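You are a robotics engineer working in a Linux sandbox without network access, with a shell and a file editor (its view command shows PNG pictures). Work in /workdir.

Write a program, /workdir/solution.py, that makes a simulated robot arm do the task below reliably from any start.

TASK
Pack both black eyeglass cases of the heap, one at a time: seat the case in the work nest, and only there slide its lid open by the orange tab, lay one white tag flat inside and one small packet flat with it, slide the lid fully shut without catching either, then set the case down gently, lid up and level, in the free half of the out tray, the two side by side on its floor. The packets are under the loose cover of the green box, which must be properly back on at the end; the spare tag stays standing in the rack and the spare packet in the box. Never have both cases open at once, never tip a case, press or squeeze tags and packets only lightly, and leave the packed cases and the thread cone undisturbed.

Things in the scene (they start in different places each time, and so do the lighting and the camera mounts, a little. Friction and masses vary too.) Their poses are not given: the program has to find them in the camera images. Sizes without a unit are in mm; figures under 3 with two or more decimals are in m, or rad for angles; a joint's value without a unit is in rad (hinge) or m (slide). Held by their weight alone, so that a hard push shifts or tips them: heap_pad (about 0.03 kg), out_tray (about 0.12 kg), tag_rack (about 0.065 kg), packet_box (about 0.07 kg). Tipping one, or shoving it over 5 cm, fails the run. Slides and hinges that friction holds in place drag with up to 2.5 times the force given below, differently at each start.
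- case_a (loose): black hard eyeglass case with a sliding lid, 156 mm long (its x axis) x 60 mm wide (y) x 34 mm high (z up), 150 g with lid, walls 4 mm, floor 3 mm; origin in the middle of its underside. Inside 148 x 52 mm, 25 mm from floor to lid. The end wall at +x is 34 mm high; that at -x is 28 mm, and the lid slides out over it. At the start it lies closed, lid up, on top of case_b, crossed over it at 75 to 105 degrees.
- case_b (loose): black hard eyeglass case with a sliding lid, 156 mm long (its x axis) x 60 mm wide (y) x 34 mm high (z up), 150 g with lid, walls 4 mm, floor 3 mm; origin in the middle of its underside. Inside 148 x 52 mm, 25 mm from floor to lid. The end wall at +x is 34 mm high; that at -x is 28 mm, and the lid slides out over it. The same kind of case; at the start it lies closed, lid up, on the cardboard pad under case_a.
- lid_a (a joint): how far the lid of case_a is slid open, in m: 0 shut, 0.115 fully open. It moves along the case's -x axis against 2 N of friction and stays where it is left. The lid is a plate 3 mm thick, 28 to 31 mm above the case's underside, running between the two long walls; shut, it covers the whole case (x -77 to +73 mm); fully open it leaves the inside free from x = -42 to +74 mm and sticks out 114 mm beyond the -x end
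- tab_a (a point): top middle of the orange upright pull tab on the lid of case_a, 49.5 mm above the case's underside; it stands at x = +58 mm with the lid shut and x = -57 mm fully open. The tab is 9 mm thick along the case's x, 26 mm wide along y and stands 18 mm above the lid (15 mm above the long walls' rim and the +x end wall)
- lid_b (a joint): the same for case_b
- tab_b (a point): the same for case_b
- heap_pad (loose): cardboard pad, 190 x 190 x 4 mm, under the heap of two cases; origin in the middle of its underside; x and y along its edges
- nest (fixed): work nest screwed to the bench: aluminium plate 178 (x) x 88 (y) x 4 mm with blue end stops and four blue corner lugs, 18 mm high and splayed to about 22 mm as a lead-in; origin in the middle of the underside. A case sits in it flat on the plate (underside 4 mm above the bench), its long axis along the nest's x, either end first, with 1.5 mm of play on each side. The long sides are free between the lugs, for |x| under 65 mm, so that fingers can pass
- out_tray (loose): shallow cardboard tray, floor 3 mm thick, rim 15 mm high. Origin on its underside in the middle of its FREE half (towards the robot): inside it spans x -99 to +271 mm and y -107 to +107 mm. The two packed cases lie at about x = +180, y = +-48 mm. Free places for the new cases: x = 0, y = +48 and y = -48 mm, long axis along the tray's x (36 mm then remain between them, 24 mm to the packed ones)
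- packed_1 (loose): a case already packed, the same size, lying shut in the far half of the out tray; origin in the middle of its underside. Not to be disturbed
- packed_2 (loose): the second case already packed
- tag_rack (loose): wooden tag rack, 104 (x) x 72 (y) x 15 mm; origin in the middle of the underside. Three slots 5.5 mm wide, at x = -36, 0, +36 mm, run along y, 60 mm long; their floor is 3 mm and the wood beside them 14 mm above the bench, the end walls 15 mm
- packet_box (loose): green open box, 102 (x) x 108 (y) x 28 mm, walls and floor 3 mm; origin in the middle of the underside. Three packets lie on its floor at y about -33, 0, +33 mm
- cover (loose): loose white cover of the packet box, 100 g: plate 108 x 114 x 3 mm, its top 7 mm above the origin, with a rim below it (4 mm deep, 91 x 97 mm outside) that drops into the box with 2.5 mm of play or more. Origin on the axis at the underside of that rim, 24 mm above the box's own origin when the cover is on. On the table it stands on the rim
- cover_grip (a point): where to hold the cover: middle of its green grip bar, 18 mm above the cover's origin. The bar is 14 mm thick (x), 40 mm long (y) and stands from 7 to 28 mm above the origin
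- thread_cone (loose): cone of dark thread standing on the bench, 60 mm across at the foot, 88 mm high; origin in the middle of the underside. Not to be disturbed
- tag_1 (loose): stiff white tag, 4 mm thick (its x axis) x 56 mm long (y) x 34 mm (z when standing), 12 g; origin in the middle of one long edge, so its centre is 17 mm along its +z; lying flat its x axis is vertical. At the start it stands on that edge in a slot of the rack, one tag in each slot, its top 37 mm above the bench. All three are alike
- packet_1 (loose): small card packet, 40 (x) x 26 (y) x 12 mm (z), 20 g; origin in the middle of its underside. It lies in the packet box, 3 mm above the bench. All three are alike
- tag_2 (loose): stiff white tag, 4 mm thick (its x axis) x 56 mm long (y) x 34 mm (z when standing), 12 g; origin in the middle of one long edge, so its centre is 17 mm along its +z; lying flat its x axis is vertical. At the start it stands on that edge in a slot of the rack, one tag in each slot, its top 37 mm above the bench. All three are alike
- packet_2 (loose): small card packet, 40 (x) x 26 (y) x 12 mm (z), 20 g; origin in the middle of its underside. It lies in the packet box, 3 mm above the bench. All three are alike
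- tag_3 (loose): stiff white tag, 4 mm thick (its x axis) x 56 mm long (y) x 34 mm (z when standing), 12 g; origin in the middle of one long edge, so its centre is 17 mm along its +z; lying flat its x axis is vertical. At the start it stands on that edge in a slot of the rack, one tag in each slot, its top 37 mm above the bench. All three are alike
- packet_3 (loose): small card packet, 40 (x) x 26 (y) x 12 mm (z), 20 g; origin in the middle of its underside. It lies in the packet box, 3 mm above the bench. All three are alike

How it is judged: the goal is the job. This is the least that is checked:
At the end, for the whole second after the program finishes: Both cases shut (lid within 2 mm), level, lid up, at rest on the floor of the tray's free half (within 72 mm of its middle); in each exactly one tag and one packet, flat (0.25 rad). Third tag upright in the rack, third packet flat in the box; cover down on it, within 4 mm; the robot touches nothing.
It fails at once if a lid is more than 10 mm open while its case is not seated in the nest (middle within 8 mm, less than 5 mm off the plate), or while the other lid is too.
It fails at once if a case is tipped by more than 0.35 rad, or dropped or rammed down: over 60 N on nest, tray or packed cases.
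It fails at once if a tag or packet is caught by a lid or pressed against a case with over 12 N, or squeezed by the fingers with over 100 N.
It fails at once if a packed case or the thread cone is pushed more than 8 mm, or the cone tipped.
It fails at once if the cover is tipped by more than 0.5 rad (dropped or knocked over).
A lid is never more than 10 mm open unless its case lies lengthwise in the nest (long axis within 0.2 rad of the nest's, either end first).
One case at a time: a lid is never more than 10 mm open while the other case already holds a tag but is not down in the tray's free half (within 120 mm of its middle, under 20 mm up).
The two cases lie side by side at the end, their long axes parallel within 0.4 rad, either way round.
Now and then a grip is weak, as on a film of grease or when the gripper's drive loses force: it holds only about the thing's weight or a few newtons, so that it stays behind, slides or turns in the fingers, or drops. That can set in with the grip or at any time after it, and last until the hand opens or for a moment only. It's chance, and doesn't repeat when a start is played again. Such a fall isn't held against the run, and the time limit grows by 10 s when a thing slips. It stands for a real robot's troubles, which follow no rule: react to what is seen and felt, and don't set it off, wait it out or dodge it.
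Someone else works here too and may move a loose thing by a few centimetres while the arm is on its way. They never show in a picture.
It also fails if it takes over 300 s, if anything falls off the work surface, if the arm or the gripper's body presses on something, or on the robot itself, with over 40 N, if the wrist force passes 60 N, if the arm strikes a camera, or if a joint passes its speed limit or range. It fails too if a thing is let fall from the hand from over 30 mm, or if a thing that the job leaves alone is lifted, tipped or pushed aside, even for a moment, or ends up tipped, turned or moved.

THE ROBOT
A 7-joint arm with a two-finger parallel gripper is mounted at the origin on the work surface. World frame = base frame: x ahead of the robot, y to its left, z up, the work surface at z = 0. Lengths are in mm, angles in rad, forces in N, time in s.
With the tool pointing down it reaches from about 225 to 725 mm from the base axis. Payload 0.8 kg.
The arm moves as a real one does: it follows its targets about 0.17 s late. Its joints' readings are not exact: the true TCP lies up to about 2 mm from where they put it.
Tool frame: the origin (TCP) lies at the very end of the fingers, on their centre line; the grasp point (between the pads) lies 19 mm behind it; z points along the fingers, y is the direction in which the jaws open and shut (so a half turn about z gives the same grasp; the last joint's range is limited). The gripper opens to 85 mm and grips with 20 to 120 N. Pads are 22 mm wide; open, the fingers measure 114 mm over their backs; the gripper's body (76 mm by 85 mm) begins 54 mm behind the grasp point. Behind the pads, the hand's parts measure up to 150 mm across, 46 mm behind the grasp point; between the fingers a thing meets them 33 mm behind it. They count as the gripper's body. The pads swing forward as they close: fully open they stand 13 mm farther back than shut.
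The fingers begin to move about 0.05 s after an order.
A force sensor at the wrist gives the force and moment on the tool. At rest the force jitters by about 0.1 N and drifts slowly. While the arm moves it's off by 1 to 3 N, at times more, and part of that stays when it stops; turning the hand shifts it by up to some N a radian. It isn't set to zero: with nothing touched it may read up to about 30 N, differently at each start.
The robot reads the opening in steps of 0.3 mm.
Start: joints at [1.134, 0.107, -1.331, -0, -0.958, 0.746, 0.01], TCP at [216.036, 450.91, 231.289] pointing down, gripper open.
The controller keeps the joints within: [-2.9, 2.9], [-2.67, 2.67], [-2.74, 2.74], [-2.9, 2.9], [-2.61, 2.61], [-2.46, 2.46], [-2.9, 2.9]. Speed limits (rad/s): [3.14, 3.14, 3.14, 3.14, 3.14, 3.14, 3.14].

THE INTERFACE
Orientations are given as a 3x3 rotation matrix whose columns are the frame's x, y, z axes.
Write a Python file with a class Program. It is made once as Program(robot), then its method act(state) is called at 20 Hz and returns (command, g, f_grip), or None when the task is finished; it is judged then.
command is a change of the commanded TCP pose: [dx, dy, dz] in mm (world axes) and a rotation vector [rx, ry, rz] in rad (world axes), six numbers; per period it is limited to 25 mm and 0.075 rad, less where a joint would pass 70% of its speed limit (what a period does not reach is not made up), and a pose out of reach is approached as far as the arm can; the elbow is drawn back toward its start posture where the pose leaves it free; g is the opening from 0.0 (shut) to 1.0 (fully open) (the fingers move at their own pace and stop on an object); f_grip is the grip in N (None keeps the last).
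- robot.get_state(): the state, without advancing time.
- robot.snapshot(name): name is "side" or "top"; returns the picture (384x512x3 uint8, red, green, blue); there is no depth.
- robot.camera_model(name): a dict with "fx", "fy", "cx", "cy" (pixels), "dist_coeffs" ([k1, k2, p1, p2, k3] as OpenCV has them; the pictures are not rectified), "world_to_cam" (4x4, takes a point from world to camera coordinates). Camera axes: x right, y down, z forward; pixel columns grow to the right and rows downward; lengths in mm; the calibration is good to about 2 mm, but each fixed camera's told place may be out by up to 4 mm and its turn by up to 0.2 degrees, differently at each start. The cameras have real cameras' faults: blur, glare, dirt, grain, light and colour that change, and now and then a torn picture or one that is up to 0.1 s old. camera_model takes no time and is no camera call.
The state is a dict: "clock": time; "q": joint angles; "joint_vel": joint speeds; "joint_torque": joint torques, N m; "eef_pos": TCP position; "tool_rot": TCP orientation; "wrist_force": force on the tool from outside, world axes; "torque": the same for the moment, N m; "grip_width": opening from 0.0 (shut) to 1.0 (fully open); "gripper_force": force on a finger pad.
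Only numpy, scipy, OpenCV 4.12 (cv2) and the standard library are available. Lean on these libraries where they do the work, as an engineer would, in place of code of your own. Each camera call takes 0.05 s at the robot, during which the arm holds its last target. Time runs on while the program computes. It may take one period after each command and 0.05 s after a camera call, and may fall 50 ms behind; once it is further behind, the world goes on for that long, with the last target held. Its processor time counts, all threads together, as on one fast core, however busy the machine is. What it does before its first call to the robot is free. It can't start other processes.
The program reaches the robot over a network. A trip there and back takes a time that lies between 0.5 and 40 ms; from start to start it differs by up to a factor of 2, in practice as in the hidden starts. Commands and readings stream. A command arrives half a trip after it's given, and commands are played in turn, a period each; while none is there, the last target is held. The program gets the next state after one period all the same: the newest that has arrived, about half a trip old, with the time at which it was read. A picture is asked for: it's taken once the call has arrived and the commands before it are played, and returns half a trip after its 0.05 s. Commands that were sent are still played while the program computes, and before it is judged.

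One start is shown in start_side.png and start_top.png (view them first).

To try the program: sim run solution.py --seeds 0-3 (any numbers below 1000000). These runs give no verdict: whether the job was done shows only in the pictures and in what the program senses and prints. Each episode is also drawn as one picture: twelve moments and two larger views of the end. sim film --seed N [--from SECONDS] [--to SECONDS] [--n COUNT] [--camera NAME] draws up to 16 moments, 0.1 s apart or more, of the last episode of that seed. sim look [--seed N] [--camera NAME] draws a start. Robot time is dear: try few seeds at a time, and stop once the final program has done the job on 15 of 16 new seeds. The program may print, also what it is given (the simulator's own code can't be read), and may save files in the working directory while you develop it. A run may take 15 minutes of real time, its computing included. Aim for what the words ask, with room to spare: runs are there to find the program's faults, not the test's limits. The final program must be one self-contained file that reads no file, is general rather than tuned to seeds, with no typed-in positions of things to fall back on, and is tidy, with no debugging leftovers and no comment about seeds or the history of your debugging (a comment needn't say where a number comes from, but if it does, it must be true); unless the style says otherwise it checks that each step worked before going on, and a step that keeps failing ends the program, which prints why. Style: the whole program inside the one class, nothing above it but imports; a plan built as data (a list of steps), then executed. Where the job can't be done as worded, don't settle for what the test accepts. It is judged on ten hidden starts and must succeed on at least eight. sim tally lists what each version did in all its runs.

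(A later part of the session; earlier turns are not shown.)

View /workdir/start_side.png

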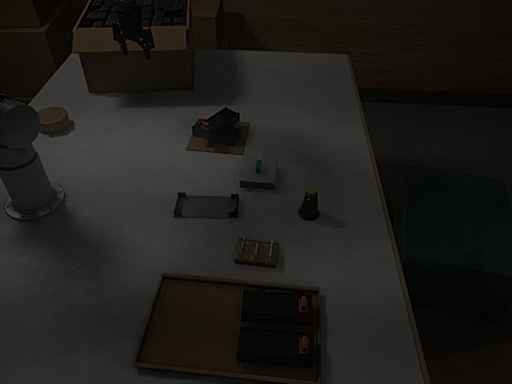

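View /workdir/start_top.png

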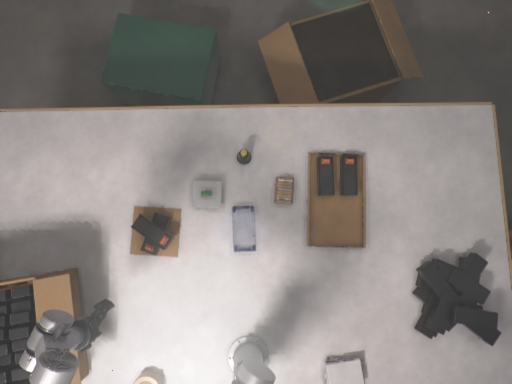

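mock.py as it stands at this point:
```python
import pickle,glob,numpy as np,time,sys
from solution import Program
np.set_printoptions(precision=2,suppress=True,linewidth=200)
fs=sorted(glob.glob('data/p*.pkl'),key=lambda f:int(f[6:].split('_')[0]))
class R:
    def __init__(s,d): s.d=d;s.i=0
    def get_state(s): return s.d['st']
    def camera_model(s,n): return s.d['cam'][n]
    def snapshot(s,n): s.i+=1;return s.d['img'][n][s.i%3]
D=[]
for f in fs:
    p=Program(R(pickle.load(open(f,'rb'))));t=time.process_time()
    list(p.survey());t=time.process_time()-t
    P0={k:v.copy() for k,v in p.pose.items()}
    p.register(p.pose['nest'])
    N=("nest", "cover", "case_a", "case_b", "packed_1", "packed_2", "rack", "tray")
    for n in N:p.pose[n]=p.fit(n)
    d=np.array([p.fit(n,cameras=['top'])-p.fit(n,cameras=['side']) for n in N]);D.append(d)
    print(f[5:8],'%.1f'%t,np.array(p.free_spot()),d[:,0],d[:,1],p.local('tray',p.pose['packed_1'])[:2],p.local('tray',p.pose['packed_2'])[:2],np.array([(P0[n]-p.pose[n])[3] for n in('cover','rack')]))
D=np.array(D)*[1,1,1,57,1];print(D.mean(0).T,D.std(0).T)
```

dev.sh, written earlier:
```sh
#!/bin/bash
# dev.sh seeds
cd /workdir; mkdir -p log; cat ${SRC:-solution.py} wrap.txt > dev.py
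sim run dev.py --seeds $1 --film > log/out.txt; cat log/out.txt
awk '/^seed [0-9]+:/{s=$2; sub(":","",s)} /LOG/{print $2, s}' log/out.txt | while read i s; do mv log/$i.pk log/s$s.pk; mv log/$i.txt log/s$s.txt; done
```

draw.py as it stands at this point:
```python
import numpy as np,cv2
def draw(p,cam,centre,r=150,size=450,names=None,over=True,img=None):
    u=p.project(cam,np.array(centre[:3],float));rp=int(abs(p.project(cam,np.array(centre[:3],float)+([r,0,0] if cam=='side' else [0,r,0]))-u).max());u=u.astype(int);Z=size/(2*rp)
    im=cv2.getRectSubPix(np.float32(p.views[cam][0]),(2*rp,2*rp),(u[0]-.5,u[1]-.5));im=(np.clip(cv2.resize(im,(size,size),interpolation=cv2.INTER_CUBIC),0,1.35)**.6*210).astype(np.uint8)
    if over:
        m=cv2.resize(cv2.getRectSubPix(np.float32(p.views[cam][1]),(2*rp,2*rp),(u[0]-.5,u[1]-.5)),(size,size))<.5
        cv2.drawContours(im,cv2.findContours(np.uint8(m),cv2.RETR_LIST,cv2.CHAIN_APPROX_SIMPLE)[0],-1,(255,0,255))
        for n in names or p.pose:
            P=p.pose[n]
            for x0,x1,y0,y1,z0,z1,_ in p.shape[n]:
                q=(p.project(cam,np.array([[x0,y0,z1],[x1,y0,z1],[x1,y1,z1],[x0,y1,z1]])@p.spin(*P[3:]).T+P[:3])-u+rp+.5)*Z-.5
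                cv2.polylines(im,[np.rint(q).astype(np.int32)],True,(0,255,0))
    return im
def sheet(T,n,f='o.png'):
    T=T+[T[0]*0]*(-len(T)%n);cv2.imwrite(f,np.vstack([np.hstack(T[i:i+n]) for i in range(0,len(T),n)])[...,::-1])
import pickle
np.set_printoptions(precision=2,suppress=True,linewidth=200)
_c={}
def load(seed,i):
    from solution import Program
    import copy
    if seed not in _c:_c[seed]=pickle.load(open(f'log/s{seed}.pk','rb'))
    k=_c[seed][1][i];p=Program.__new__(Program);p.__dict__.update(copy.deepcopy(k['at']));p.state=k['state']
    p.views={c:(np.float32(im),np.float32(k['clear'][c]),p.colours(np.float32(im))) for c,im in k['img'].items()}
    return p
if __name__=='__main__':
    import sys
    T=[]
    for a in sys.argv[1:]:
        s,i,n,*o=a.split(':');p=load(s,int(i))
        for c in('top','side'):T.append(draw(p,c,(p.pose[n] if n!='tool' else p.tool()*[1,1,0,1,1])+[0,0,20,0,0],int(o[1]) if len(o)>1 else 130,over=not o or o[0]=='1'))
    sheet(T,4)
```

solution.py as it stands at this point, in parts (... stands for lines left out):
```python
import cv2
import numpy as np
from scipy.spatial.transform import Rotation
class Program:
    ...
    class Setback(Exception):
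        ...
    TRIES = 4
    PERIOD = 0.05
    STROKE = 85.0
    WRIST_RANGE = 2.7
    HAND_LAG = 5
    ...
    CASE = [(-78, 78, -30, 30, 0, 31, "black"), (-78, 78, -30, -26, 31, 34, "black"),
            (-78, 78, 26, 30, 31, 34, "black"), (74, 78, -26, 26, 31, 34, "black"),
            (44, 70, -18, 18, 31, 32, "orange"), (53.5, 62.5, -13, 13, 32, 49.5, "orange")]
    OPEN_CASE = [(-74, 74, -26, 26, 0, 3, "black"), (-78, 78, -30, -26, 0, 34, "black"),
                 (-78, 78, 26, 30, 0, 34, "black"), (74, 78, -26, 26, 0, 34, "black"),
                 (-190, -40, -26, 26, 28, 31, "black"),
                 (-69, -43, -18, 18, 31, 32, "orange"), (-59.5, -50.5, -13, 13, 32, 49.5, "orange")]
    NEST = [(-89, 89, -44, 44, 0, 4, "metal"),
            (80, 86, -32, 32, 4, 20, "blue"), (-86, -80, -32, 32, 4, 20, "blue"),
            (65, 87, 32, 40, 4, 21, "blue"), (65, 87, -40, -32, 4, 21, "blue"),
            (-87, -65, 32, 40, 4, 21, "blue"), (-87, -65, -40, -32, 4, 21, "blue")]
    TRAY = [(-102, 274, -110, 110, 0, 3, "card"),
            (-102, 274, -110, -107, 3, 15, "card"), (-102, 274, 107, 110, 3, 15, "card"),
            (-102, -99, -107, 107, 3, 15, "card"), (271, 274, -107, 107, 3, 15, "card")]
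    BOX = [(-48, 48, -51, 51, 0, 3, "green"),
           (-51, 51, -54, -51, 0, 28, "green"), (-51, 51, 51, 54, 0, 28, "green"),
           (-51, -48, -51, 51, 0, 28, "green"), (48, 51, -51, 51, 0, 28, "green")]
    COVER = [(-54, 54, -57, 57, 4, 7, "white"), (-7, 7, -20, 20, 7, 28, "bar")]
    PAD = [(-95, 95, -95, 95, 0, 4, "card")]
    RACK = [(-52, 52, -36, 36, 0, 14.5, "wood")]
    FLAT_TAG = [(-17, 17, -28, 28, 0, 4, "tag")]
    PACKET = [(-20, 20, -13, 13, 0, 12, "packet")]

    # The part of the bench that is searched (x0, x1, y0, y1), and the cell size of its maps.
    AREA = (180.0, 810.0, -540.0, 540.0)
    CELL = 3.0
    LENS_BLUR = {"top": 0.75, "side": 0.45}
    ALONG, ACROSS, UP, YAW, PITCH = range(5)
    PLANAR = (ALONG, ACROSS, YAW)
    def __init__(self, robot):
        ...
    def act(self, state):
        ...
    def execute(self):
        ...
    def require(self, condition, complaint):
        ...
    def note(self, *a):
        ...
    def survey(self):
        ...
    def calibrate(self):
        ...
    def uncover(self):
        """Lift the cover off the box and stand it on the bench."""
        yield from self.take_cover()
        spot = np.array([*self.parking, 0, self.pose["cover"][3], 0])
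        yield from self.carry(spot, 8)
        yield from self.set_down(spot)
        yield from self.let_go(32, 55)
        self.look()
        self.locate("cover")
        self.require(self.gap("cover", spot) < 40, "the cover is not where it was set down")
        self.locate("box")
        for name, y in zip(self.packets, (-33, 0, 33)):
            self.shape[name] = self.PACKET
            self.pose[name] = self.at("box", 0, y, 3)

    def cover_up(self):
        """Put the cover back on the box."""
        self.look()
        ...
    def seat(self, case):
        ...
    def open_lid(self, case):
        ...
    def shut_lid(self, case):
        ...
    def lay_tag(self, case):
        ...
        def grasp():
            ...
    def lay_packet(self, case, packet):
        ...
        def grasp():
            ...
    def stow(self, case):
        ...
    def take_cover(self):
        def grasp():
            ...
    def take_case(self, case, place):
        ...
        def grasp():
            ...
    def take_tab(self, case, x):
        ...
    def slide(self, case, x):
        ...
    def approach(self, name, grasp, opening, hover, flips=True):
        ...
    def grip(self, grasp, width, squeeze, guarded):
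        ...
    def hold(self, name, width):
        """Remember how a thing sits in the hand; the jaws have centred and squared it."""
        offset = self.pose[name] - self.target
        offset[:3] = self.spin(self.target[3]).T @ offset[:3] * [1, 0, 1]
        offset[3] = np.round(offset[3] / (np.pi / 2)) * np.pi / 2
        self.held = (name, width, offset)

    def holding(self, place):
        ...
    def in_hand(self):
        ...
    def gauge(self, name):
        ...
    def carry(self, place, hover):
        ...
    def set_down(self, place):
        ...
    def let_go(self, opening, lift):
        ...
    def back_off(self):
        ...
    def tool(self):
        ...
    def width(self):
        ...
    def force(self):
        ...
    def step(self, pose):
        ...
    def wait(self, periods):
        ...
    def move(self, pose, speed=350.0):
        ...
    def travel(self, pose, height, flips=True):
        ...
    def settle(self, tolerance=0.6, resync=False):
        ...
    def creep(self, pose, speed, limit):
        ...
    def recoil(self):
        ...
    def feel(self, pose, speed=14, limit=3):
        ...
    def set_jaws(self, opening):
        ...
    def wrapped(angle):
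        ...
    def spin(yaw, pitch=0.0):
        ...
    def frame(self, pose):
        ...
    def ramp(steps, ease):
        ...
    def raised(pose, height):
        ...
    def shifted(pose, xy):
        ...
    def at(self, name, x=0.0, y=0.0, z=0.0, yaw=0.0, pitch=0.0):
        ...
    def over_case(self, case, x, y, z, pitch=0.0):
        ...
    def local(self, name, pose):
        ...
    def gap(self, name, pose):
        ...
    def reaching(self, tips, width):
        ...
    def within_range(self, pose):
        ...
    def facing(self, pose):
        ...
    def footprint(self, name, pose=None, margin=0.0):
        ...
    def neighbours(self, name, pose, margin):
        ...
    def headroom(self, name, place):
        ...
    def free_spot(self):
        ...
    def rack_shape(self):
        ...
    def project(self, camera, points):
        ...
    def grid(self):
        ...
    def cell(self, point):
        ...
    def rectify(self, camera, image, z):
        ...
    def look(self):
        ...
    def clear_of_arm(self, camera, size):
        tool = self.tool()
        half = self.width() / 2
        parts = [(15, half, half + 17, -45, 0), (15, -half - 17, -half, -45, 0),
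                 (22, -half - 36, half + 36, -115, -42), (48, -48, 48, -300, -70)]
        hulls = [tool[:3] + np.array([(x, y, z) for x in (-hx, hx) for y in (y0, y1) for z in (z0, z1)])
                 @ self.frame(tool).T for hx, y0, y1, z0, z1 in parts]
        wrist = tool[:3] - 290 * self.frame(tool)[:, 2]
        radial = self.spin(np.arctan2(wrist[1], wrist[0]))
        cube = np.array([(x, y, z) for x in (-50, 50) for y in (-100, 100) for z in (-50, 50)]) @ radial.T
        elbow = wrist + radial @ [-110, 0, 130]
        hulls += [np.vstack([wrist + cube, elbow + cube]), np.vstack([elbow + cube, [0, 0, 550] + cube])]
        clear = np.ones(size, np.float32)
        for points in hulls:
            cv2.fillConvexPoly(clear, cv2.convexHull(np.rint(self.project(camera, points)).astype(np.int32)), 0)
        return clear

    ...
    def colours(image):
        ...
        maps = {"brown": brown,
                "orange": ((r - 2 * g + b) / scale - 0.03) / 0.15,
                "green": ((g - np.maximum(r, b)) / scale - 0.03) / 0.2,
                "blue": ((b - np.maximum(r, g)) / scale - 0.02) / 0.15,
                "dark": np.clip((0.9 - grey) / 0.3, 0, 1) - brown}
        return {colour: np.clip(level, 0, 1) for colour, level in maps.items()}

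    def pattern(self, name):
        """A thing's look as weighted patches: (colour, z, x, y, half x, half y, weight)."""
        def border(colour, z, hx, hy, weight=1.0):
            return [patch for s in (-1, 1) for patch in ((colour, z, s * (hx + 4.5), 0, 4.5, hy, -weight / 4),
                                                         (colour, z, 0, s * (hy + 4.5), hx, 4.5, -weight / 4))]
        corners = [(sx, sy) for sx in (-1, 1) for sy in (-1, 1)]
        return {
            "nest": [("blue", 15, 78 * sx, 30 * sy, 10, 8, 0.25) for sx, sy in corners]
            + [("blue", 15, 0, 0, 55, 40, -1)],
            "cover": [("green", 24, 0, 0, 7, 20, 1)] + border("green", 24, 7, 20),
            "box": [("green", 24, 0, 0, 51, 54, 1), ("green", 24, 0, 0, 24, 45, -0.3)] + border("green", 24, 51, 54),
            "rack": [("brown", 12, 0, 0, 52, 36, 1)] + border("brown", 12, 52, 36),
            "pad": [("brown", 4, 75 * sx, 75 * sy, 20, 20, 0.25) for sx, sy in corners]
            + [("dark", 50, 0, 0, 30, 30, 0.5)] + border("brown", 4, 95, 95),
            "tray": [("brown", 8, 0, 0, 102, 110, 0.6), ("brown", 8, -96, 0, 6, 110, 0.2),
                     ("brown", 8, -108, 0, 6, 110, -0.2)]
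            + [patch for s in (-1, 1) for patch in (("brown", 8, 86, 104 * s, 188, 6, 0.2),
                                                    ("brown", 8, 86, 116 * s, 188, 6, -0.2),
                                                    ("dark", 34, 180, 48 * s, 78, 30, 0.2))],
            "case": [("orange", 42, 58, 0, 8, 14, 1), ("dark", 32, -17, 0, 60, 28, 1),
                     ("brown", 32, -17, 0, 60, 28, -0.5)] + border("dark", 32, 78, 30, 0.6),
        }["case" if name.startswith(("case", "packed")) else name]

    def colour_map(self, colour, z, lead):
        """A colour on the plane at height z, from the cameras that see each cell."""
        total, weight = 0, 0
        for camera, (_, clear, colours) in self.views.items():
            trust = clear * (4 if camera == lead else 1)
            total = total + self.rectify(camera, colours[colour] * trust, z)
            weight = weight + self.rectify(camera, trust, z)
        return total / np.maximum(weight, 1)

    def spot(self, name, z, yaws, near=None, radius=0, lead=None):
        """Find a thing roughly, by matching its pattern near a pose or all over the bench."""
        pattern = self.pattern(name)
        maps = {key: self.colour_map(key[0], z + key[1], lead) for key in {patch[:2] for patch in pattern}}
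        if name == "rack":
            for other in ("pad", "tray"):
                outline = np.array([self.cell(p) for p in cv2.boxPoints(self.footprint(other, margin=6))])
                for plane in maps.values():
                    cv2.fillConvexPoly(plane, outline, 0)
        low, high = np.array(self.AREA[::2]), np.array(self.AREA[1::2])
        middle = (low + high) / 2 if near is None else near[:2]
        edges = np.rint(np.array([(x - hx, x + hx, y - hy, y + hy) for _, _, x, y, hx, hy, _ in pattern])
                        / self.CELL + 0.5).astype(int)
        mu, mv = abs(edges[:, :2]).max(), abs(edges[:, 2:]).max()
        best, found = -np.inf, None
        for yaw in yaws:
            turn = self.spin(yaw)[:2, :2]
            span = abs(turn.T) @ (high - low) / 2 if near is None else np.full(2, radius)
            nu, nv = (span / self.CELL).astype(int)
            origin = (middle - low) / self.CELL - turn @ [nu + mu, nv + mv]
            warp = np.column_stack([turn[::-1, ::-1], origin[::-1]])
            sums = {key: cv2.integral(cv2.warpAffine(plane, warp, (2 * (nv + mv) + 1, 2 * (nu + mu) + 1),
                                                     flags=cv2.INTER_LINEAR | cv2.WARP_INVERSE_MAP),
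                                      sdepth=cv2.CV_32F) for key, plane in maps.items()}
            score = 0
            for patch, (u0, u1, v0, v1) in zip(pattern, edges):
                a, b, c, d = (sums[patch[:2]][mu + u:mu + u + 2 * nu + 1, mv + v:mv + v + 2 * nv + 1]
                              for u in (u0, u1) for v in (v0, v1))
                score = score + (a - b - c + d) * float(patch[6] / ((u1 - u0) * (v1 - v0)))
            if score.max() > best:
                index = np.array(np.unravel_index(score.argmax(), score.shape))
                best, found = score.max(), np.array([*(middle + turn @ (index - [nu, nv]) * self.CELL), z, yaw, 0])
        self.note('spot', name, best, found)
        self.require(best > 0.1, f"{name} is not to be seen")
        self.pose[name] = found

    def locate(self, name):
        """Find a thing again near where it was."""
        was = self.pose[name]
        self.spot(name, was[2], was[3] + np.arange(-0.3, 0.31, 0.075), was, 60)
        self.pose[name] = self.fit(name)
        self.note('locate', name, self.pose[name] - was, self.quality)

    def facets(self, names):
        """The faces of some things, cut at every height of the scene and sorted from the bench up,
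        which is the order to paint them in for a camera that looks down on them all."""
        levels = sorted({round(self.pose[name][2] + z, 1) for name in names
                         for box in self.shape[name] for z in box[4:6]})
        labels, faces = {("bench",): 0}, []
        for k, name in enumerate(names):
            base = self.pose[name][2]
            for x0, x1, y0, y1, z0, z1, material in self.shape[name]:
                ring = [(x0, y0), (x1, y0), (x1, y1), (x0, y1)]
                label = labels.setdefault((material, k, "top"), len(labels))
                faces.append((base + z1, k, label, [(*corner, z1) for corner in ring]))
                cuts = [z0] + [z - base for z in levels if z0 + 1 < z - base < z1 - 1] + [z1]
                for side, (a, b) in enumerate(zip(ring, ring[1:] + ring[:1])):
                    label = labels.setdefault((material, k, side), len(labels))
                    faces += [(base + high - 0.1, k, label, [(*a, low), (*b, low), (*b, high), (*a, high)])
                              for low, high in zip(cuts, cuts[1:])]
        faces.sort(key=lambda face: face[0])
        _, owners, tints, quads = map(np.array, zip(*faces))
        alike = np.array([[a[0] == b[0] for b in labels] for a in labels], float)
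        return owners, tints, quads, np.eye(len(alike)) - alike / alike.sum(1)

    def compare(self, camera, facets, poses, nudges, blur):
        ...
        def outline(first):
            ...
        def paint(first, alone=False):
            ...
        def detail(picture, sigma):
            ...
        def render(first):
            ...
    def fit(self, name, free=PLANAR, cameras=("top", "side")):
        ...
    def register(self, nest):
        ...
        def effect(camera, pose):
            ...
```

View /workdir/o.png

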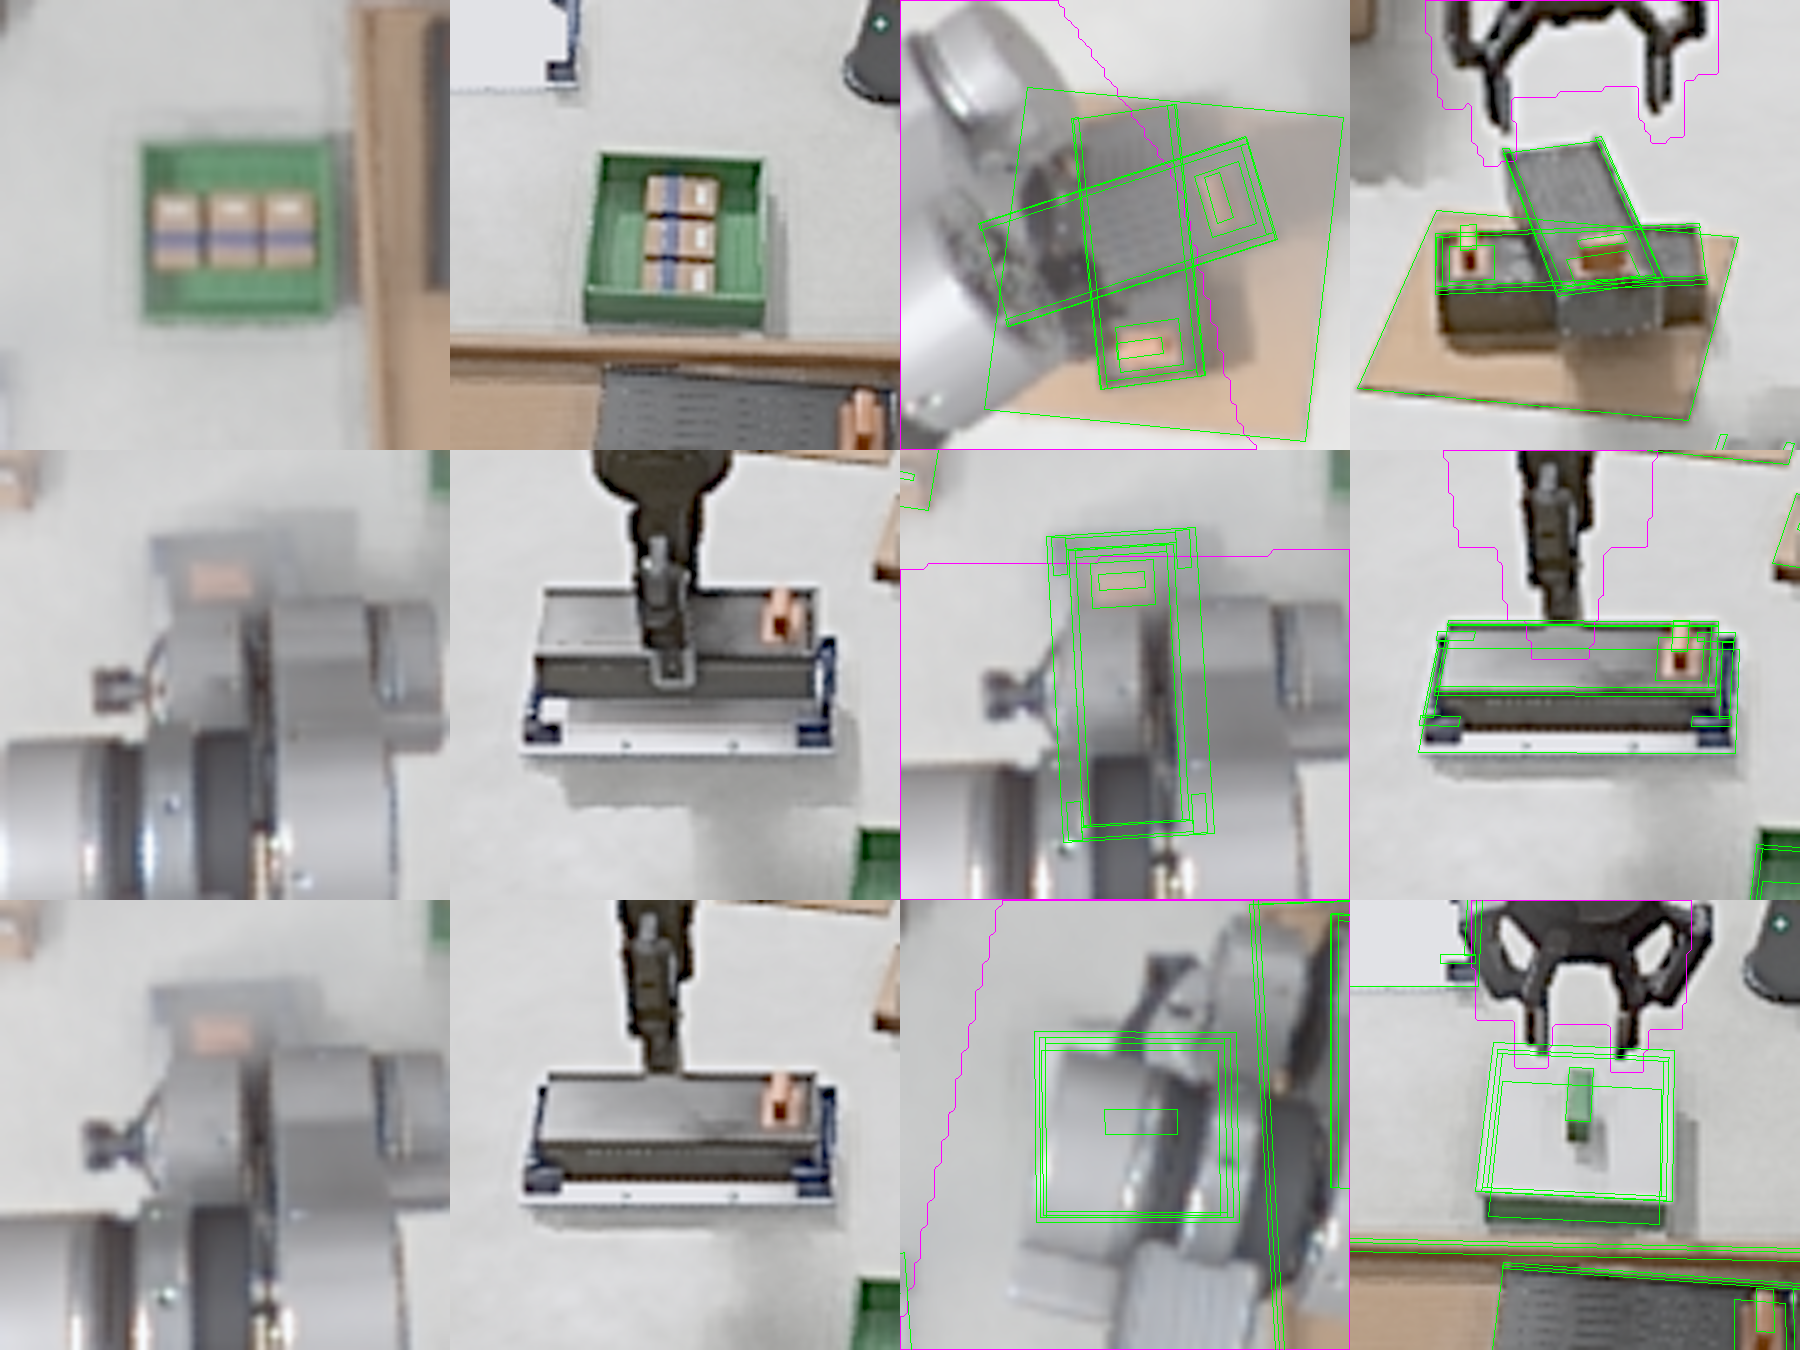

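```bash
cd /workdir; python3 - <<'E'
s=open('solution.py').read()
a=s.index('    def pattern(');b=s.index('    def spot(')
s=s[:a]+'''    def pattern(self, name):
        """A thing's look as weighted patches: (layer, x, y, half x, half y, weight).
        A layer is a colour and the heights at which the thing has it."""
        def border(layer, hx, hy, weight=1.0):
            return [patch for s in (-1, 1) for patch in ((layer, s * (hx + 4.5), 0, 4.5, hy, -weight / 4),
                                                         (layer, 0, s * (hy + 4.5), hx, 4.5, -weight / 4))]
        corners = [(sx, sy) for sx in (-1, 1) for sy in (-1, 1)]
        lugs, bar, walls = ("blue", 15), ("green", 10, 26), ("green", 2, 26)
        card, wood, body = ("brown", 4), ("brown", 2, 13), ("dark", 4, 31)
        return {
            "nest": [(lugs, 78 * sx, 30 * sy, 10, 8, 0.25) for sx, sy in corners] + [(lugs, 0, 0, 55, 40, -1)],
            "cover": [(bar, 0, 0, 7, 20, 1)] + border(bar, 7, 20),
            "box": [(walls, 40, 0, 11, 54, 0.5), (walls, -40, 0, 11, 54, 0.5)] + border(walls, 51, 54),
            "rack": [(wood, 0, 0, 52, 36, 1)] + border(wood, 52, 36),
            "pad": [(card, 75 * sx, 75 * sy, 20, 20, 0.25) for sx, sy in corners]
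            + [(("dark", 50), 0, 0, 30, 30, 0.5)] + border(card, 95, 95),
            "tray": [(wood, 0, 0, 102, 110, 0.6), (wood, -96, 0, 6, 110, 0.2), (wood, -108, 0, 6, 110, -0.2)]
            + [patch for s in (-1, 1) for patch in ((wood, 86, 104 * s, 188, 6, 0.2), (wood, 86, 116 * s, 188, 6, -0.2),
                                                    (body, 180, 48 * s, 78, 30, 0.2))],
            "case": [(("orange", 34, 46), 58, 0, 8, 14, 1), (body, -17, 0, 60, 28, 1),
                     (("brown", 32), -17, 0, 60, 28, -0.5)] + border(body, 78, 30, 0.6),
        }["case" if name.startswith(("case", "packed")) else name]

    def colour_map(self, layer, base, lead):
        """Where a colour shows at all the heights of a layer, by the cameras that see each cell."""
        colour, *heights = layer
        total, weight = 0, 0
        for camera, (_, clear, colours) in self.views.items():
            both = cv2.merge([colours[colour], clear * (4 if camera == lead else 1)])
            level, trust = cv2.split(np.min([self.rectify(camera, both, base + z) for z in heights], 0))
            total, weight = total + level * trust, weight + trust
        return total / np.maximum(weight, 1)

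'''+s[b:]
s=s.replace("{key: self.colour_map(key[0], z + key[1], lead) for key in {patch[:2] for patch in pattern}}","{layer: self.colour_map(layer, z, lead) for layer in {patch[0] for patch in pattern}}")
s=s.replace("for _, _, x, y, hx, hy, _ in pattern","for _, x, y, hx, hy, _ in pattern").replace("sums[patch[:2]]","sums[patch[0]]").replace("patch[6]","patch[5]")
a=s.index('        was = self.pose[name]\n');b=s.index('    def facets(')
s=s[:a]+'''        was = self.pose[name]
        best = self.fit(name), self.quality
        self.spot(name, was[2], was[3] + np.arange(-0.3, 0.31, 0.075), was, 60)
        if self.gap(name, best[0]) > 5 or abs(self.pose[name] - best[0])[3] > 0.15:
            best = max(best, (self.fit(name), self.quality), key=lambda option: option[1])
        self.pose[name], self.quality = best
        self.note('locate', name, self.pose[name] - was, self.quality)

'''+s[b:]
s=s.replace("(22, -half - 36, half + 36, -115, -42)","(22, -62 - half / 3, 62 + half / 3, -115, -42)")
s=s.replace('''        offset = self.pose[name] - self.target
''','''        offset = self.pose[name] - self.tool()
''')
s=s.replace('PACKET = [(-20, 20, -13, 13, 0, 12, "packet")]','''PACKET = [(-20, 20, -13, 13, 0, 11.8, "packet"), (-10, -1, -13, 13, 11.8, 12, "band"),
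              (9, 17, -7, 7, 11.8, 12, "label")]''')
s=s.replace('''            self.pose[name] = self.at("box", 0, y, 3)
''','''            self.pose[name] = self.at("box", 0, y, 3)
        for name in self.packets:
            self.pose[name] = self.fit(name)
            self.note(name, self.local('box', self.pose[name]), self.quality)
''')
open('solution.py','w').write(s)
E
OMP_NUM_THREADS=1 python3 mock.py | tail -12; python3 - <<'E'
import sys;sys.path.insert(0,'/workdir')
from draw import *
for i,n in((2,'box'),(5,'case_a'),(3,'case_a'),(1,'cover')):
    p=load('0',i);p.note=print;print(p.pose[n]);p.locate(n)
E
```

```bash
cd /workdir; ./dev.sh 0; tail -n +13 log/s0.txt
```

```text
p15 2.2 [303. 168.] [-1.39 -0.26  0.76 -0.88  0.7   1.11 -1.32 -1.56] [ 1.86 -5.26  0.4  -0.73 -0.21 -0.32 -0.5   1.75] [177.36  48.82] [180.98 -47.9 ] [0.06 0.02]
p16 2.1 [ 297. -174.] [-0.77 -0.8   0.42 -0.27  0.86  0.3   0.5  -0.57] [ 1.12  0.83 -0.48  0.31 -0.66 -5.04 -1.   -0.38] [178.44  45.21] [178.94 -48.77] [-0.1  0. ]
p17 1.9 [ 297. -147.] [-0.96 -0.99  1.83  0.13  0.5   0.15 -0.02 -1.77] [ 1.99  0.18 -0.68  0.26 -1.03 -0.06 -2.49  4.57] [181.18  49.36] [179.83 -43.35] [-0.   -0.03]
[[-1.02 -0.41  0.56 -0.49  0.21  0.57  0.1  -0.76]
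 [ 0.73 -0.16  0.08  0.06 -0.28 -1.09 -1.42  0.61]
 [ 0.    0.    0.    0.    0.    0.    0.    0.  ]
 [-0.12  0.1  -0.05 -0.04  0.3   0.32 -0.09  0.1 ]
 [ 0.    0.    0.    0.    0.    0.    0.    0.  ]] [[0.64 0.49 0.6  0.4  0.58 0.63 0.67 1.  ]
 [1.19 1.57 0.71 0.59 1.08 1.66 0.9  2.32]
 [0.   0.   0.   0.   0.   0.   0.   0.  ]
 [0.36 0.66 0.6  1.   0.97 0.93 0.27 0.43]
 [0.   0.   0.   0.   0.   0.   0.   0.  ]]
[ 645.36 -153.94    0.     -0.01    0.  ]
spot box 0.76680624 [ 645.33 -156.94    0.     -0.01    0.  ]
locate box [-0.07 -0.47  0.    0.01  0.  ] 0.36583684968028424
[485.62  15.79   4.     0.05   0.  ]
spot case_a 1.0869755 [485.78  12.8    4.     0.05   0.  ]
locate case_a [ 0.45  1.67  0.   -0.    0.  ] 0.7767568841168146
[521.59 354.32  38.    -1.26   0.  ]
spot case_a 1.0543841 [521.59 354.32  38.    -1.26   0.  ]
locate case_a [-0.14  1.79  0.   -0.01  0.  ] 0.6231500648279613
[ 645.36 -153.94   24.     -0.01    0.  ]
spot cover 0.5803557 [ 645.36 -153.94   24.     -0.01    0.  ]
locate cover [ 0.39 -0.09  0.   -0.    0.  ] 0.825747044001746
```

```text
seed 0: stopped at 183.92 s: the program stopped with an error, or used up its computing time (183.92 s, 2.8 s of it while the program computed)
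  peaks (forces smoothed over 0.04 s; joint_speed as a share of its limit): {'wrist_N': 11.71, 'joint_speed': 0.7}
  printed:
    Traceback (most recent call last):
      File "/workdir/dev.py", line 939, in act
        _pk.dump((s.L,s.looks),open(f'/workdir/log/{s.id}.pk','wb'));open(f'/workdir/log/{s.id}.txt','w').write('\n'.join(s.txt)+'\n');print('LOG',s.id);return None
        ~~~~~~~~^^^^^^^^^^^^^^^^^^^^^^^^^^^^^^^^^^^^^^^^^^^^^^^^^^^^
    OSError: [Errno 27] File too large
    21 s, uncover: cover slipped out of the fingers
    Done after 184 s.
seed 0 drawn, picture: /workdir/pics/film_22_0.png
1 run
15.0 touch -72.58 64.35 19.20 -20.57 spans 136.92 39.76 bench 0.24
15.0 register [-2.37 -1.04  0.14 -0.    0.   -0.    0.46  1.2   0.64 -0.   -0.   -0.  ] [ 2.2  -0.58  1.07 -0.82 -0.74  1.   -0.05 -0.21 -0.73  0.26 -0.57  0.25 -0.07  0.01]
15.0 nest [1.06 0.39 0.   0.   0.  ] {'nest': array([486.61,  16.29,   0.  ,   0.05,   0.  ]), 'cover': array([ 645.36, -153.94,   24.  ,   -0.01,    0.  ]), 'box': array([ 643.93, -153.91,    0.  ,   -0.  ,    0.  ]), 'tray': array([ 508.75, -344.47,    0.  ,    0.03,    0.  ]), 'packed_1': array([ 686.9 , -293.91,    3.  ,   -0.03,    0.  ]), 'packed_2': array([ 687.  , -388.12,    3.  ,    0.04,    0.  ]), 'pad': array([504.79, 353.14,   0.  ,  -0.1 ,   0.  ]), 'rack': array([643.97, 161.11,   0.  ,  -0.14,   0.  ]), 'case_a': array([521.59, 354.32,  38.  ,  -1.26,   0.  ]), 'case_b': array([513.98, 358.87,   4.  ,  -3.01,   0.  ])}
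18.4 LOOK 1
18.4 spot cover 0.57 [ 645.33 -156.94   24.     -0.01    0.  ]
18.4 locate cover [ 0.36 -0.12  0.   -0.    0.  ] 0.83
18.4 approach cover [ 0.36 -0.12  0.   -0.    0.  ]
20.3 grip 12.86 42.26 [ 0.35 -0.16  0.43 -0.    0.  ]
26.2 LOOK 2
26.2 spot cover 0.51 [ 302.93 -168.17    0.     -0.01    0.  ]
26.2 locate cover [ 0.38 -0.25  0.    0.01  0.  ] 0.68
26.2 spot box 0.28 [ 645.23 -171.94    0.     -0.01    0.  ]
26.2 locate box [  0.97 -14.53   0.    -0.     0.  ] 0.18
30.2 LOOK 3
30.2 spot case_a 1.31 [521.59 354.32  38.    -1.26   0.  ]
30.2 locate case_a [-0.15  1.8   0.   -0.01  0.  ] 0.62
30.2 approach case_a [-0.15  1.8   0.   -0.01  0.  ]
32.2 grip 58.57 58.04 [ 0.93  0.71  0.78 -0.    0.  ]
35.7 LOOK 4
35.7 gauge [ 1.49 -0.    0.    0.    0.  ] [-0.19  7.8  -5.64  0.02  0.03]
39.7 LOOK 5
39.7 spot case_a 1.26 [489.36  -8.1    4.     0.28   0.  ]
39.7 locate case_a [  4.76 -15.06   0.     0.15   0.  ] 0.18
39.7 seated 0.64 [  3.98 -15.41   4.     0.15   0.  ]
39.7 FAIL the case is not down in the nest
42.4 LOOK 6
42.4 spot case_a 1.13 [489.93  -8.74   4.     0.28   0.  ]
42.4 locate case_a [-0.33 -0.46  0.    0.1   0.  ] 0.15
42.4 approach case_a [-0.33 -0.46  0.    0.1   0.  ]
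43.6 FAIL the fingers landed on something
45.8 LOOK 7
45.8 spot case_a 1.17 [489.85  -9.22   4.     0.3    0.  ]
45.8 locate case_a [-1.68  4.11  0.   -0.01  0.  ] 0.19
45.8 approach case_a [-1.68  4.11  0.   -0.01  0.  ]
47.0 FAIL the fingers landed on something
49.2 LOOK 8
49.2 spot case_a 1.20 [488.95  -7.97   4.     0.29   0.  ]
49.2 locate case_a [-1.56  5.32  0.   -0.05  0.  ] 0.21
49.2 approach case_a [-1.56  5.32  0.   -0.05  0.  ]
51.4 grip 62.68 50.97 [ 0.49  4.79  2.24 -0.   -0.  ]
53.1 LOOK 9
53.1 gauge [ 4.69 -0.    0.    0.    0.  ] [ 1.62  0.45 -1.07 -0.21 -0.  ]
55.7 LOOK 10
55.7 spot case_a 1.51 [482.41   3.04   4.     0.2    0.  ]
55.7 locate case_a [-6.21  7.72  0.    0.03  0.  ] 0.23
55.7 seated 19.88 [-5.47  8.14  4.    0.03  0.  ]
55.7 FAIL the case is not down in the nest
mv: cannot stat 'log/None.pk': No such file or directory
mv: cannot stat 'log/None.txt': No such file or directory
```

View /workdir/pics/film_22_0.png

```bash
cd /workdir; ls -la log; python3 - <<'E'
s=open('wrap.txt').read()
s=s.replace("v[0].astype(np.float16)","cv2.imencode('.png',np.clip(v[0][60:,80:440]*140+.5,0,255).astype(np.uint8),[cv2.IMWRITE_PNG_COMPRESSION,0])[1]").replace("v[1].astype(np.uint8)","np.packbits(v[1]>0)")
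s=s.replace("_pk.dump((s.L,s.looks),open(f'/workdir/log/{s.id}.pk','wb'));open(f'/workdir/log/{s.id}.txt','w').write('\\n'.join(s.txt)+'\\n');print('LOG',s.id);return None",
"""open(f'/workdir/log/{s.id}.txt','w').write('\\n'.join(s.txt)+'\\n');print('LOG',s.id)
            _os.makedirs(f'/workdir/log/{s.id}',exist_ok=True);_pk.dump(s.L,open(f'/workdir/log/{s.id}/L.pk','wb'))
            for i,k in enumerate(s.looks):_pk.dump(k,open(f'/workdir/log/{s.id}/{i}.pk','wb'))
            return None""")
open('wrap.txt','w').write(s)
s=open('dev.sh').read().replace("mv log/$i.pk log/s$s.pk;","rm -rf log/s$s; mv log/$i log/s$s;");open('dev.sh','w').write(s)
s=open('draw.py').read()
a=s.index("    if seed not in");b=s.index("    return p\nif")
s=s[:a]+'''    k=pickle.load(open(f'log/s{seed}/{i}.pk','rb'));p=Program.__new__(Program);p.__dict__.update(copy.deepcopy(k['at']));p.state=k['state'];p.views={}
    for c,b in k['img'].items():
        im=cv2.copyMakeBorder(np.float32(cv2.imdecode(b,1))/140,60,0,80,72,cv2.BORDER_REPLICATE)
        p.views[c]=(im,np.float32(np.unpackbits(k['clear'][c]).reshape(384,512)),p.colours(im))
'''+s[b:]
open('draw.py','w').write(s)
E
rm log/*.pk; ./dev.sh 1-3; cat log/s1.txt | cut -c1-200; sim tally
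```

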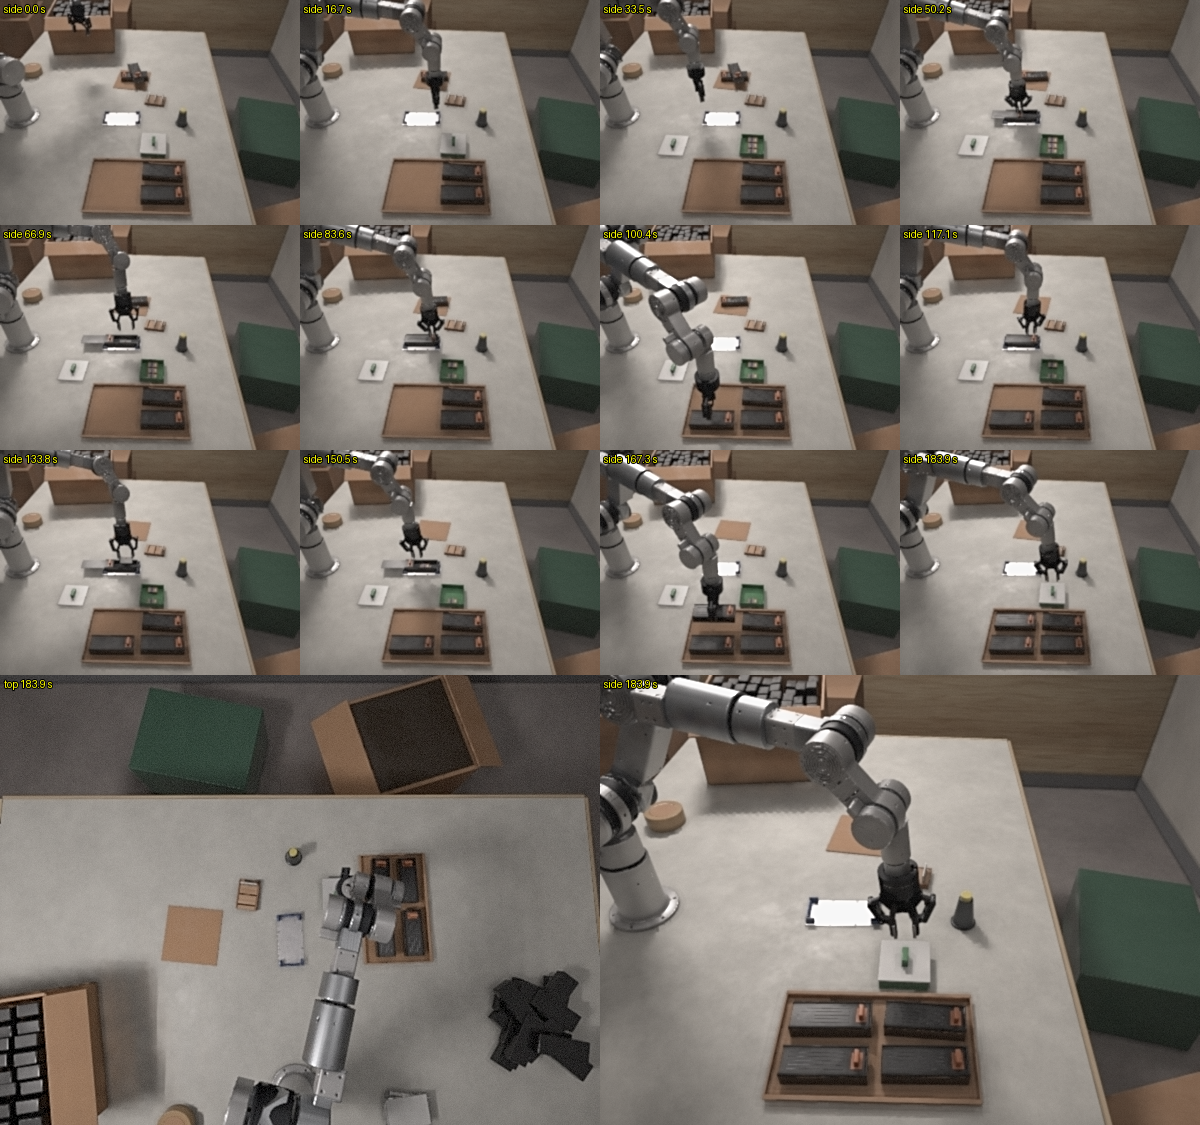

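```text
total 95820
drwxr-xr-x 2 agent agent     4096 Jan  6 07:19 .
drwxr-xr-x 5 agent agent     4096 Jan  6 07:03 ..
-rw-r--r-- 1 agent agent 67108864 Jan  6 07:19 48717.pk
-rw-r--r-- 1 agent agent      761 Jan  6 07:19 out.txt
-rw-r--r-- 1 agent agent 30990431 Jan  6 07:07 s0.pk
-rw-r--r-- 1 agent agent     3729 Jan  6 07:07 s0.txt
seed 1: ran (168.98 s, 2.39 s of it while the program computed)
  peaks (forces smoothed over 0.04 s; joint_speed as a share of its limit): {'wrist_N': 9.59, 'joint_speed': 0.44}
  printed:
    Done after 168 s.
    LOG 13720
seed 2: ran (176.46 s, 2.45 s of it while the program computed)
  peaks (forces smoothed over 0.04 s; joint_speed as a share of its limit): {'wrist_N': 9.66, 'joint_speed': 0.69}
  printed:
    168 s, cover_up: the cover is not down on the box
    170 s, cover_up: box is not to be seen
    172 s, cover_up: box is not to be seen
    174 s, cover_up: box is not to be seen
    Stopped: cover_up failed 4 times.
    LOG 3647
seed 3: ran (240.93 s, 3.41 s of it while the program computed)
  peaks (forces smoothed over 0.04 s; joint_speed as a share of its limit): {'wrist_N': 27.56, 'joint_speed': 0.67}
  printed:
    201 s, cover_up: the cover is not down on the box
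    216 s, cover_up: the cover is not down on the box
    224 s, cover_up: box is not to be seen
    238 s, cover_up: the cover is not down on the box
    Stopped: cover_up failed 4 times.
    LOG 44062
seed 1 drawn, picture: /workdir/pics/film_25_1.png
seed 2 drawn, picture: /workdir/pics/film_25_2.png
seed 3 drawn, picture: /workdir/pics/film_25_3.png
3 run
0.4 LOOK 0
0.4 spot nest 0.60 [497.97  -0.45   0.    -0.15   0.  ]
0.4 spot cover 0.44 [649.9  161.67  24.    -0.15   0.  ]
0.4 spot tray 1.15 [501. 378.   0.  -0.   0.]
0.4 spot packed_1 1.47 [677.7  420.16   3.    -0.05   0.  ]
0.4 spot packed_2 1.65 [675. 330.   3.  -0.   0.]
0.4 spot pad 1.15 [ 494.22 -352.84    0.      0.1     0.  ]
0.4 spot rack 0.60 [ 647.74 -150.98    0.      0.07    0.  ]
0.4 spot case_a 1.56 [ 481.89 -353.76   38.     -1.74    0.  ]
0.4 spot case_b 1.45 [ 485.14 -350.1     4.     -3.11    0.  ]
0.4 sight {'nest': array([-5.88, 12.6 ,  0.  ]), 'cover': array([-4.14, 10.19, -0.01]), 'case_a': array([-4.11,  9.85,  0.01]), 'case_b': array([-5.52, 11.93,  0.02]), 'packed_1': array([-3.54, 12.45,
4.9 unsettled [ 3.12  4.92 10.18 -0.   -0.02]
14.5 touch -66.46 70.49 14.25 -25.60 spans 136.95 39.85 bench 0.24
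14.5 register [ 0.78 -3.26  1.08 -0.   -0.    0.   -1.84  2.66  0.88  0.    0.   -0.  ] [ 1.24 -1.58 -0.03  0.73 -0.86  0.74  0.49 -1.3  -0.23 -0.77 -0.18  2.74 -0.04 -0.02]
14.5 nest [ 0.42 -0.06  0.   -0.    0.  ] {'nest': array([496.23,   1.97,   0.  ,  -0.1 ,   0.  ]), 'cover': array([650.29, 156.69,  24.  ,  -0.15,   0.  ]), 'box': array([651.34, 155.82,   0.  ,  -0.
17.8 LOOK 1
17.8 spot cover 0.66 [650.29 156.69  24.    -0.15   0.  ]
17.8 locate cover [ 0.79  0.44  0.   -0.01  0.  ] 0.56
17.8 approach cover [ 0.79  0.44  0.   -0.01  0.  ]
19.7 grip 12.86 42.25 [ 0.29  0.15  0.41 -0.    0.  ]
25.6 LOOK 2
25.6 spot cover 0.63 [302.94 207.02   0.    -0.     0.  ]
25.6 locate cover [1.86 0.39 0.   0.04 0.  ] 0.58
25.6 spot box 0.77 [650.29 156.69   0.    -0.15   0.  ]
25.6 locate box [ 0.15 -1.59  0.    0.02  0.  ] 0.43
25.6 packet_1 [ -0.33 -30.78   3.    -0.02   0.  ] 0.84
25.6 packet_2 [ 0.41  2.16  3.   -0.02  0.  ] 0.85
25.6 packet_3 [-2.49 34.64  3.   -0.01  0.  ] 0.93
30.0 LOOK 3
30.0 spot case_a 1.58 [ 478.78 -355.65   38.     -1.77    0.  ]
30.0 locate case_a [ 0.32  0.51  0.   -0.01  0.  ] 0.44
30.0 approach case_a [ 0.32  0.51  0.   -0.01  0.  ]
32.1 grip 58.57 58.37 [ 0.5  -0.55  0.77  0.   -0.  ]
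35.6 LOOK 4
35.6 gauge [0.92 0.   0.   0.   0.  ] [ -3.31  14.39 -14.75   0.02   0.  ]
39.8 LOOK 5
39.8 spot case_a 1.50 [495.41 -16.13   4.     0.13   0.  ]
39.8 locate case_a [-0.21 -0.09  0.   -0.01  0.  ] 0.69
39.8 seated -0.03 [ 0.1  -0.02  4.   -0.01  0.  ]
43.0 grip 8.21 25.12 [ 0.2  -0.03  0.35  0.    0.  ]
45.9 slide [4.98 1.93 3.1 ] [ 4.03 -1.66 -0.06] [-55.88  -0.01  38.29   1.57   0.  ]
50.2 LOOK 6
50.2 spot rack 0.63 [ 648.12 -149.58    0.      0.05    0.  ]
50.2 locate rack [ 0.17 -0.16  0.   -0.    0.  ] 0.61
50.2 approach rack [ 0.17 -0.14  0.   -0.    0.  ]
51.9 grip 53.92 20.96 [ 0.26 -0.18  0.66 -0.   -0.  ]
55.8 LOOK 7
57.8 tag False
59.0 LOOK 8
61.2 LOOK 9
61.2 spot box 0.79 [647.47 155.5    0.    -0.13   0.  ]
61.2 locate box [-0.64 -0.11  0.    0.01  0.  ] 0.73
61.2 approach box [-0.66 -0.11  0.    0.01  0.  ]
63.2 grip 39.14 21.53 [ 0.37  0.14  0.47 -0.   -0.  ]
67.8 packet False
69.0 LOOK 10
71.0 grip 8.21 25.08 [-0.22 -0.09  0.25 -0.    0.  ]
73.9 slide [3.88 1.91 7.97] [-2.81  0.94 -3.57] [54.92  0.14 39.09  1.57  0.  ]
75.3 shut [59.89 -0.04 38.32  1.57  0.  ]
79.6 LOOK 11
79.6 spot case_a 1.43 [496.57 -12.95   4.     0.05   0.  ]
79.6 locate case_a [ 0.52  0.5   0.   -0.02  0.  ] 0.68
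79.6 approach case_a [ 0.52  0.5   0.   -0.02  0.  ]
81.8 grip 58.85 60.07 [-0.06  0.06  0.6  -0.    0.  ]
85.5 LOOK 12
85.5 spot tray 1.10 [502.84 375.16   0.    -0.02   0.  ]
85.5 locate tray [ 0.07 -2.29  0.    0.01  0.  ] 0.60
90.0 LOOK 13
90.0 spot case_a 1.01 [505.02 435.29   3.    -0.31   0.  ]
90.0 locate case_a [ 2.57  2.18  0.   -0.    0.  ] 0.75
90.0 stowed 0.20 [ 2.49 50.31  3.   -0.    0.  ]
94.5 LOOK 14
94.5 spot case_b 0.83 [ 477.63 -356.76    4.     -3.08    0.  ]
94.5 locate case_b [ 0.4  -0.12  0.   -0.02  0.  ] 0.65
94.5 approach case_b [ 0.4  -0.12  0.   -0.02  0.  ]
96.7 grip 58.85 58.72 [ 0.58 -0.89  0.76 -0.    0.  ]
101.0 LOOK 15
101.0 gauge [-0.75  0.    0.    0.    0.  ] [ -5.35  14.51 -15.19   0.02  -0.01]
105.2 LOOK 16
105.2 spot case_b 1.46 [495.01 -16.06   4.     0.13   0.  ]
105.2 locate case_b [-0.4  -0.28  0.   -0.    0.  ] 0.69
105.2 seated -0.17 [-0.48 -0.19  4.   -0.    0.  ]
108.4 grip 8.21 25.16 [ 0.17 -0.03  0.35  0.    0.  ]
111.3 slide [4.41 2.23 3.3 ] [ 3.59 -1.67 -0.99] [-55.91  -0.21  38.32   1.57   0.  ]
115.6 LOOK 17
115.6 spot rack 0.46 [ 645.29 -149.89    0.      0.05    0.  ]
115.6 locate rack [-1.16  0.29  0.   -0.    0.  ] 0.59
115.6 approach rack [-1.16  0.29  0.   -0.    0.  ]
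117.3 grip 53.65 20.95 [ 0.22 -0.2   0.61 -0.   -0.  ]
121.2 LOOK 18
123.2 tag False
124.3 LOOK 19
126.6 LOOK 20
126.6 spot box 0.78 [647.18 158.32   0.    -0.12   0.  ]
126.6 locate box [ 0.01 -1.21  0.    0.    0.  ] 0.71
126.6 approach box [-0.03 -1.21  0.    0.    0.  ]
128.8 grip 39.14 21.38 [ 0.29  0.22  0.43  0.   -0.  ]
133.4 packet False
134.5 LOOK 21
136.6 grip 8.21 25.08 [-0.14 -0.12  0.25 -0.    0.  ]
139.4 slide [3.92 1.16 7.65] [-3.34  0.5  -2.74] [54.83  0.25 39.16  1.57  0.  ]
140.9 shut [59.99 -0.1  38.37  1.57  0.  ]
145.2 LOOK 22
145.2 spot case_b 1.43 [496.57 -12.95   4.     0.05   0.  ]
145.2 locate case_b [ 0.53  0.1   0.   -0.01  0.  ] 0.67
145.2 approach case_b [ 0.53  0.1   0.   -0.01  0.  ]
147.3 grip 58.85 59.12 [-0.02  0.13  0.58  0.    0.  ]
150.6 LOOK 23
150.6 spot tray 0.80 [499.91 372.92   0.    -0.01   0.  ]
150.6 locate tray [ 0.2   1.35  0.   -0.    0.  ] 0.60
155.0 LOOK 24
155.0 spot case_b 1.27 [503.93 334.78   3.    -0.16   0.  ]
155.0 locate case_b [ 2.01  2.24  0.   -0.01  0.  ] 0.46
155.0 stowed 0.10 [  1.97 -45.63   3.    -0.01   0.  ]
155.4 LOOK 25
155.4 spot box 0.73 [650.51 159.74   0.    -0.12   0.  ]
155.4 locate box [ 0.52  1.94  0.   -0.01  0.  ] 0.67
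158.3 LOOK 26
158.3 spot cover 0.60 [302.14 207.72   0.    -0.11   0.  ]
158.3 locate cover [ 0.11 -0.2   0.    0.    0.  ] 0.58
158.3 approach cover [ 0.11 -0.2   0.    0.    0.  ]
160.2 grip 12.86 41.71 [ 0.41  0.44  0.37  0.   -0.  ]
163.7 LOOK 27
163.7 spot box 0.25 [646.66 138.1    0.    -0.21   0.  ]
163.7 locate box [1.22 1.87 0.   0.01 0.  ] 0.15
167.5 LOOK 28
167.5 spot cover 0.65 [651.76 157.65  24.    -0.12   0.  ]
167.5 locate cover [-0.06  0.26  0.   -0.01  0.  ] 0.58
167.5 cover 0.27 [ 0.11  0.33 24.   -0.01  0.  ]
version 1, probe.py: 2 runs, on seeds 0-1; peak wrist force 1 N, highest fall 0 mm, largest shift of a thing to be left alone 0 mm
version 2, probe.py: 16 runs, on seeds 2-17; peak wrist force 1 N, highest fall 0 mm, largest shift of a thing to be left alone 0 mm
version 3, exp.py: 1 runs, on seeds 0; peak wrist force 12 N, highest fall 0 mm, largest shift of a thing to be left alone 0 mm
version 4, dev.py: 1 runs, on seeds 0; peak wrist force 1 N, highest fall 0 mm, largest shift of a thing to be left alone 0 mm
version 5, dev.py: 1 runs, on seeds 0; peak wrist force 16 N, highest fall 0 mm, largest shift of a thing to be left alone 0 mm
version 6, dev.py: 1 runs, on seeds 0; peak wrist force 12 N, highest fall 7 mm, largest shift of a thing to be left alone 1 mm
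version 7, dev.py: 3 runs, on seeds 1-3; peak wrist force 28 N, highest fall 12 mm, largest shift of a thing to be left alone 1 mm
The program as it stands hasn't run.
```

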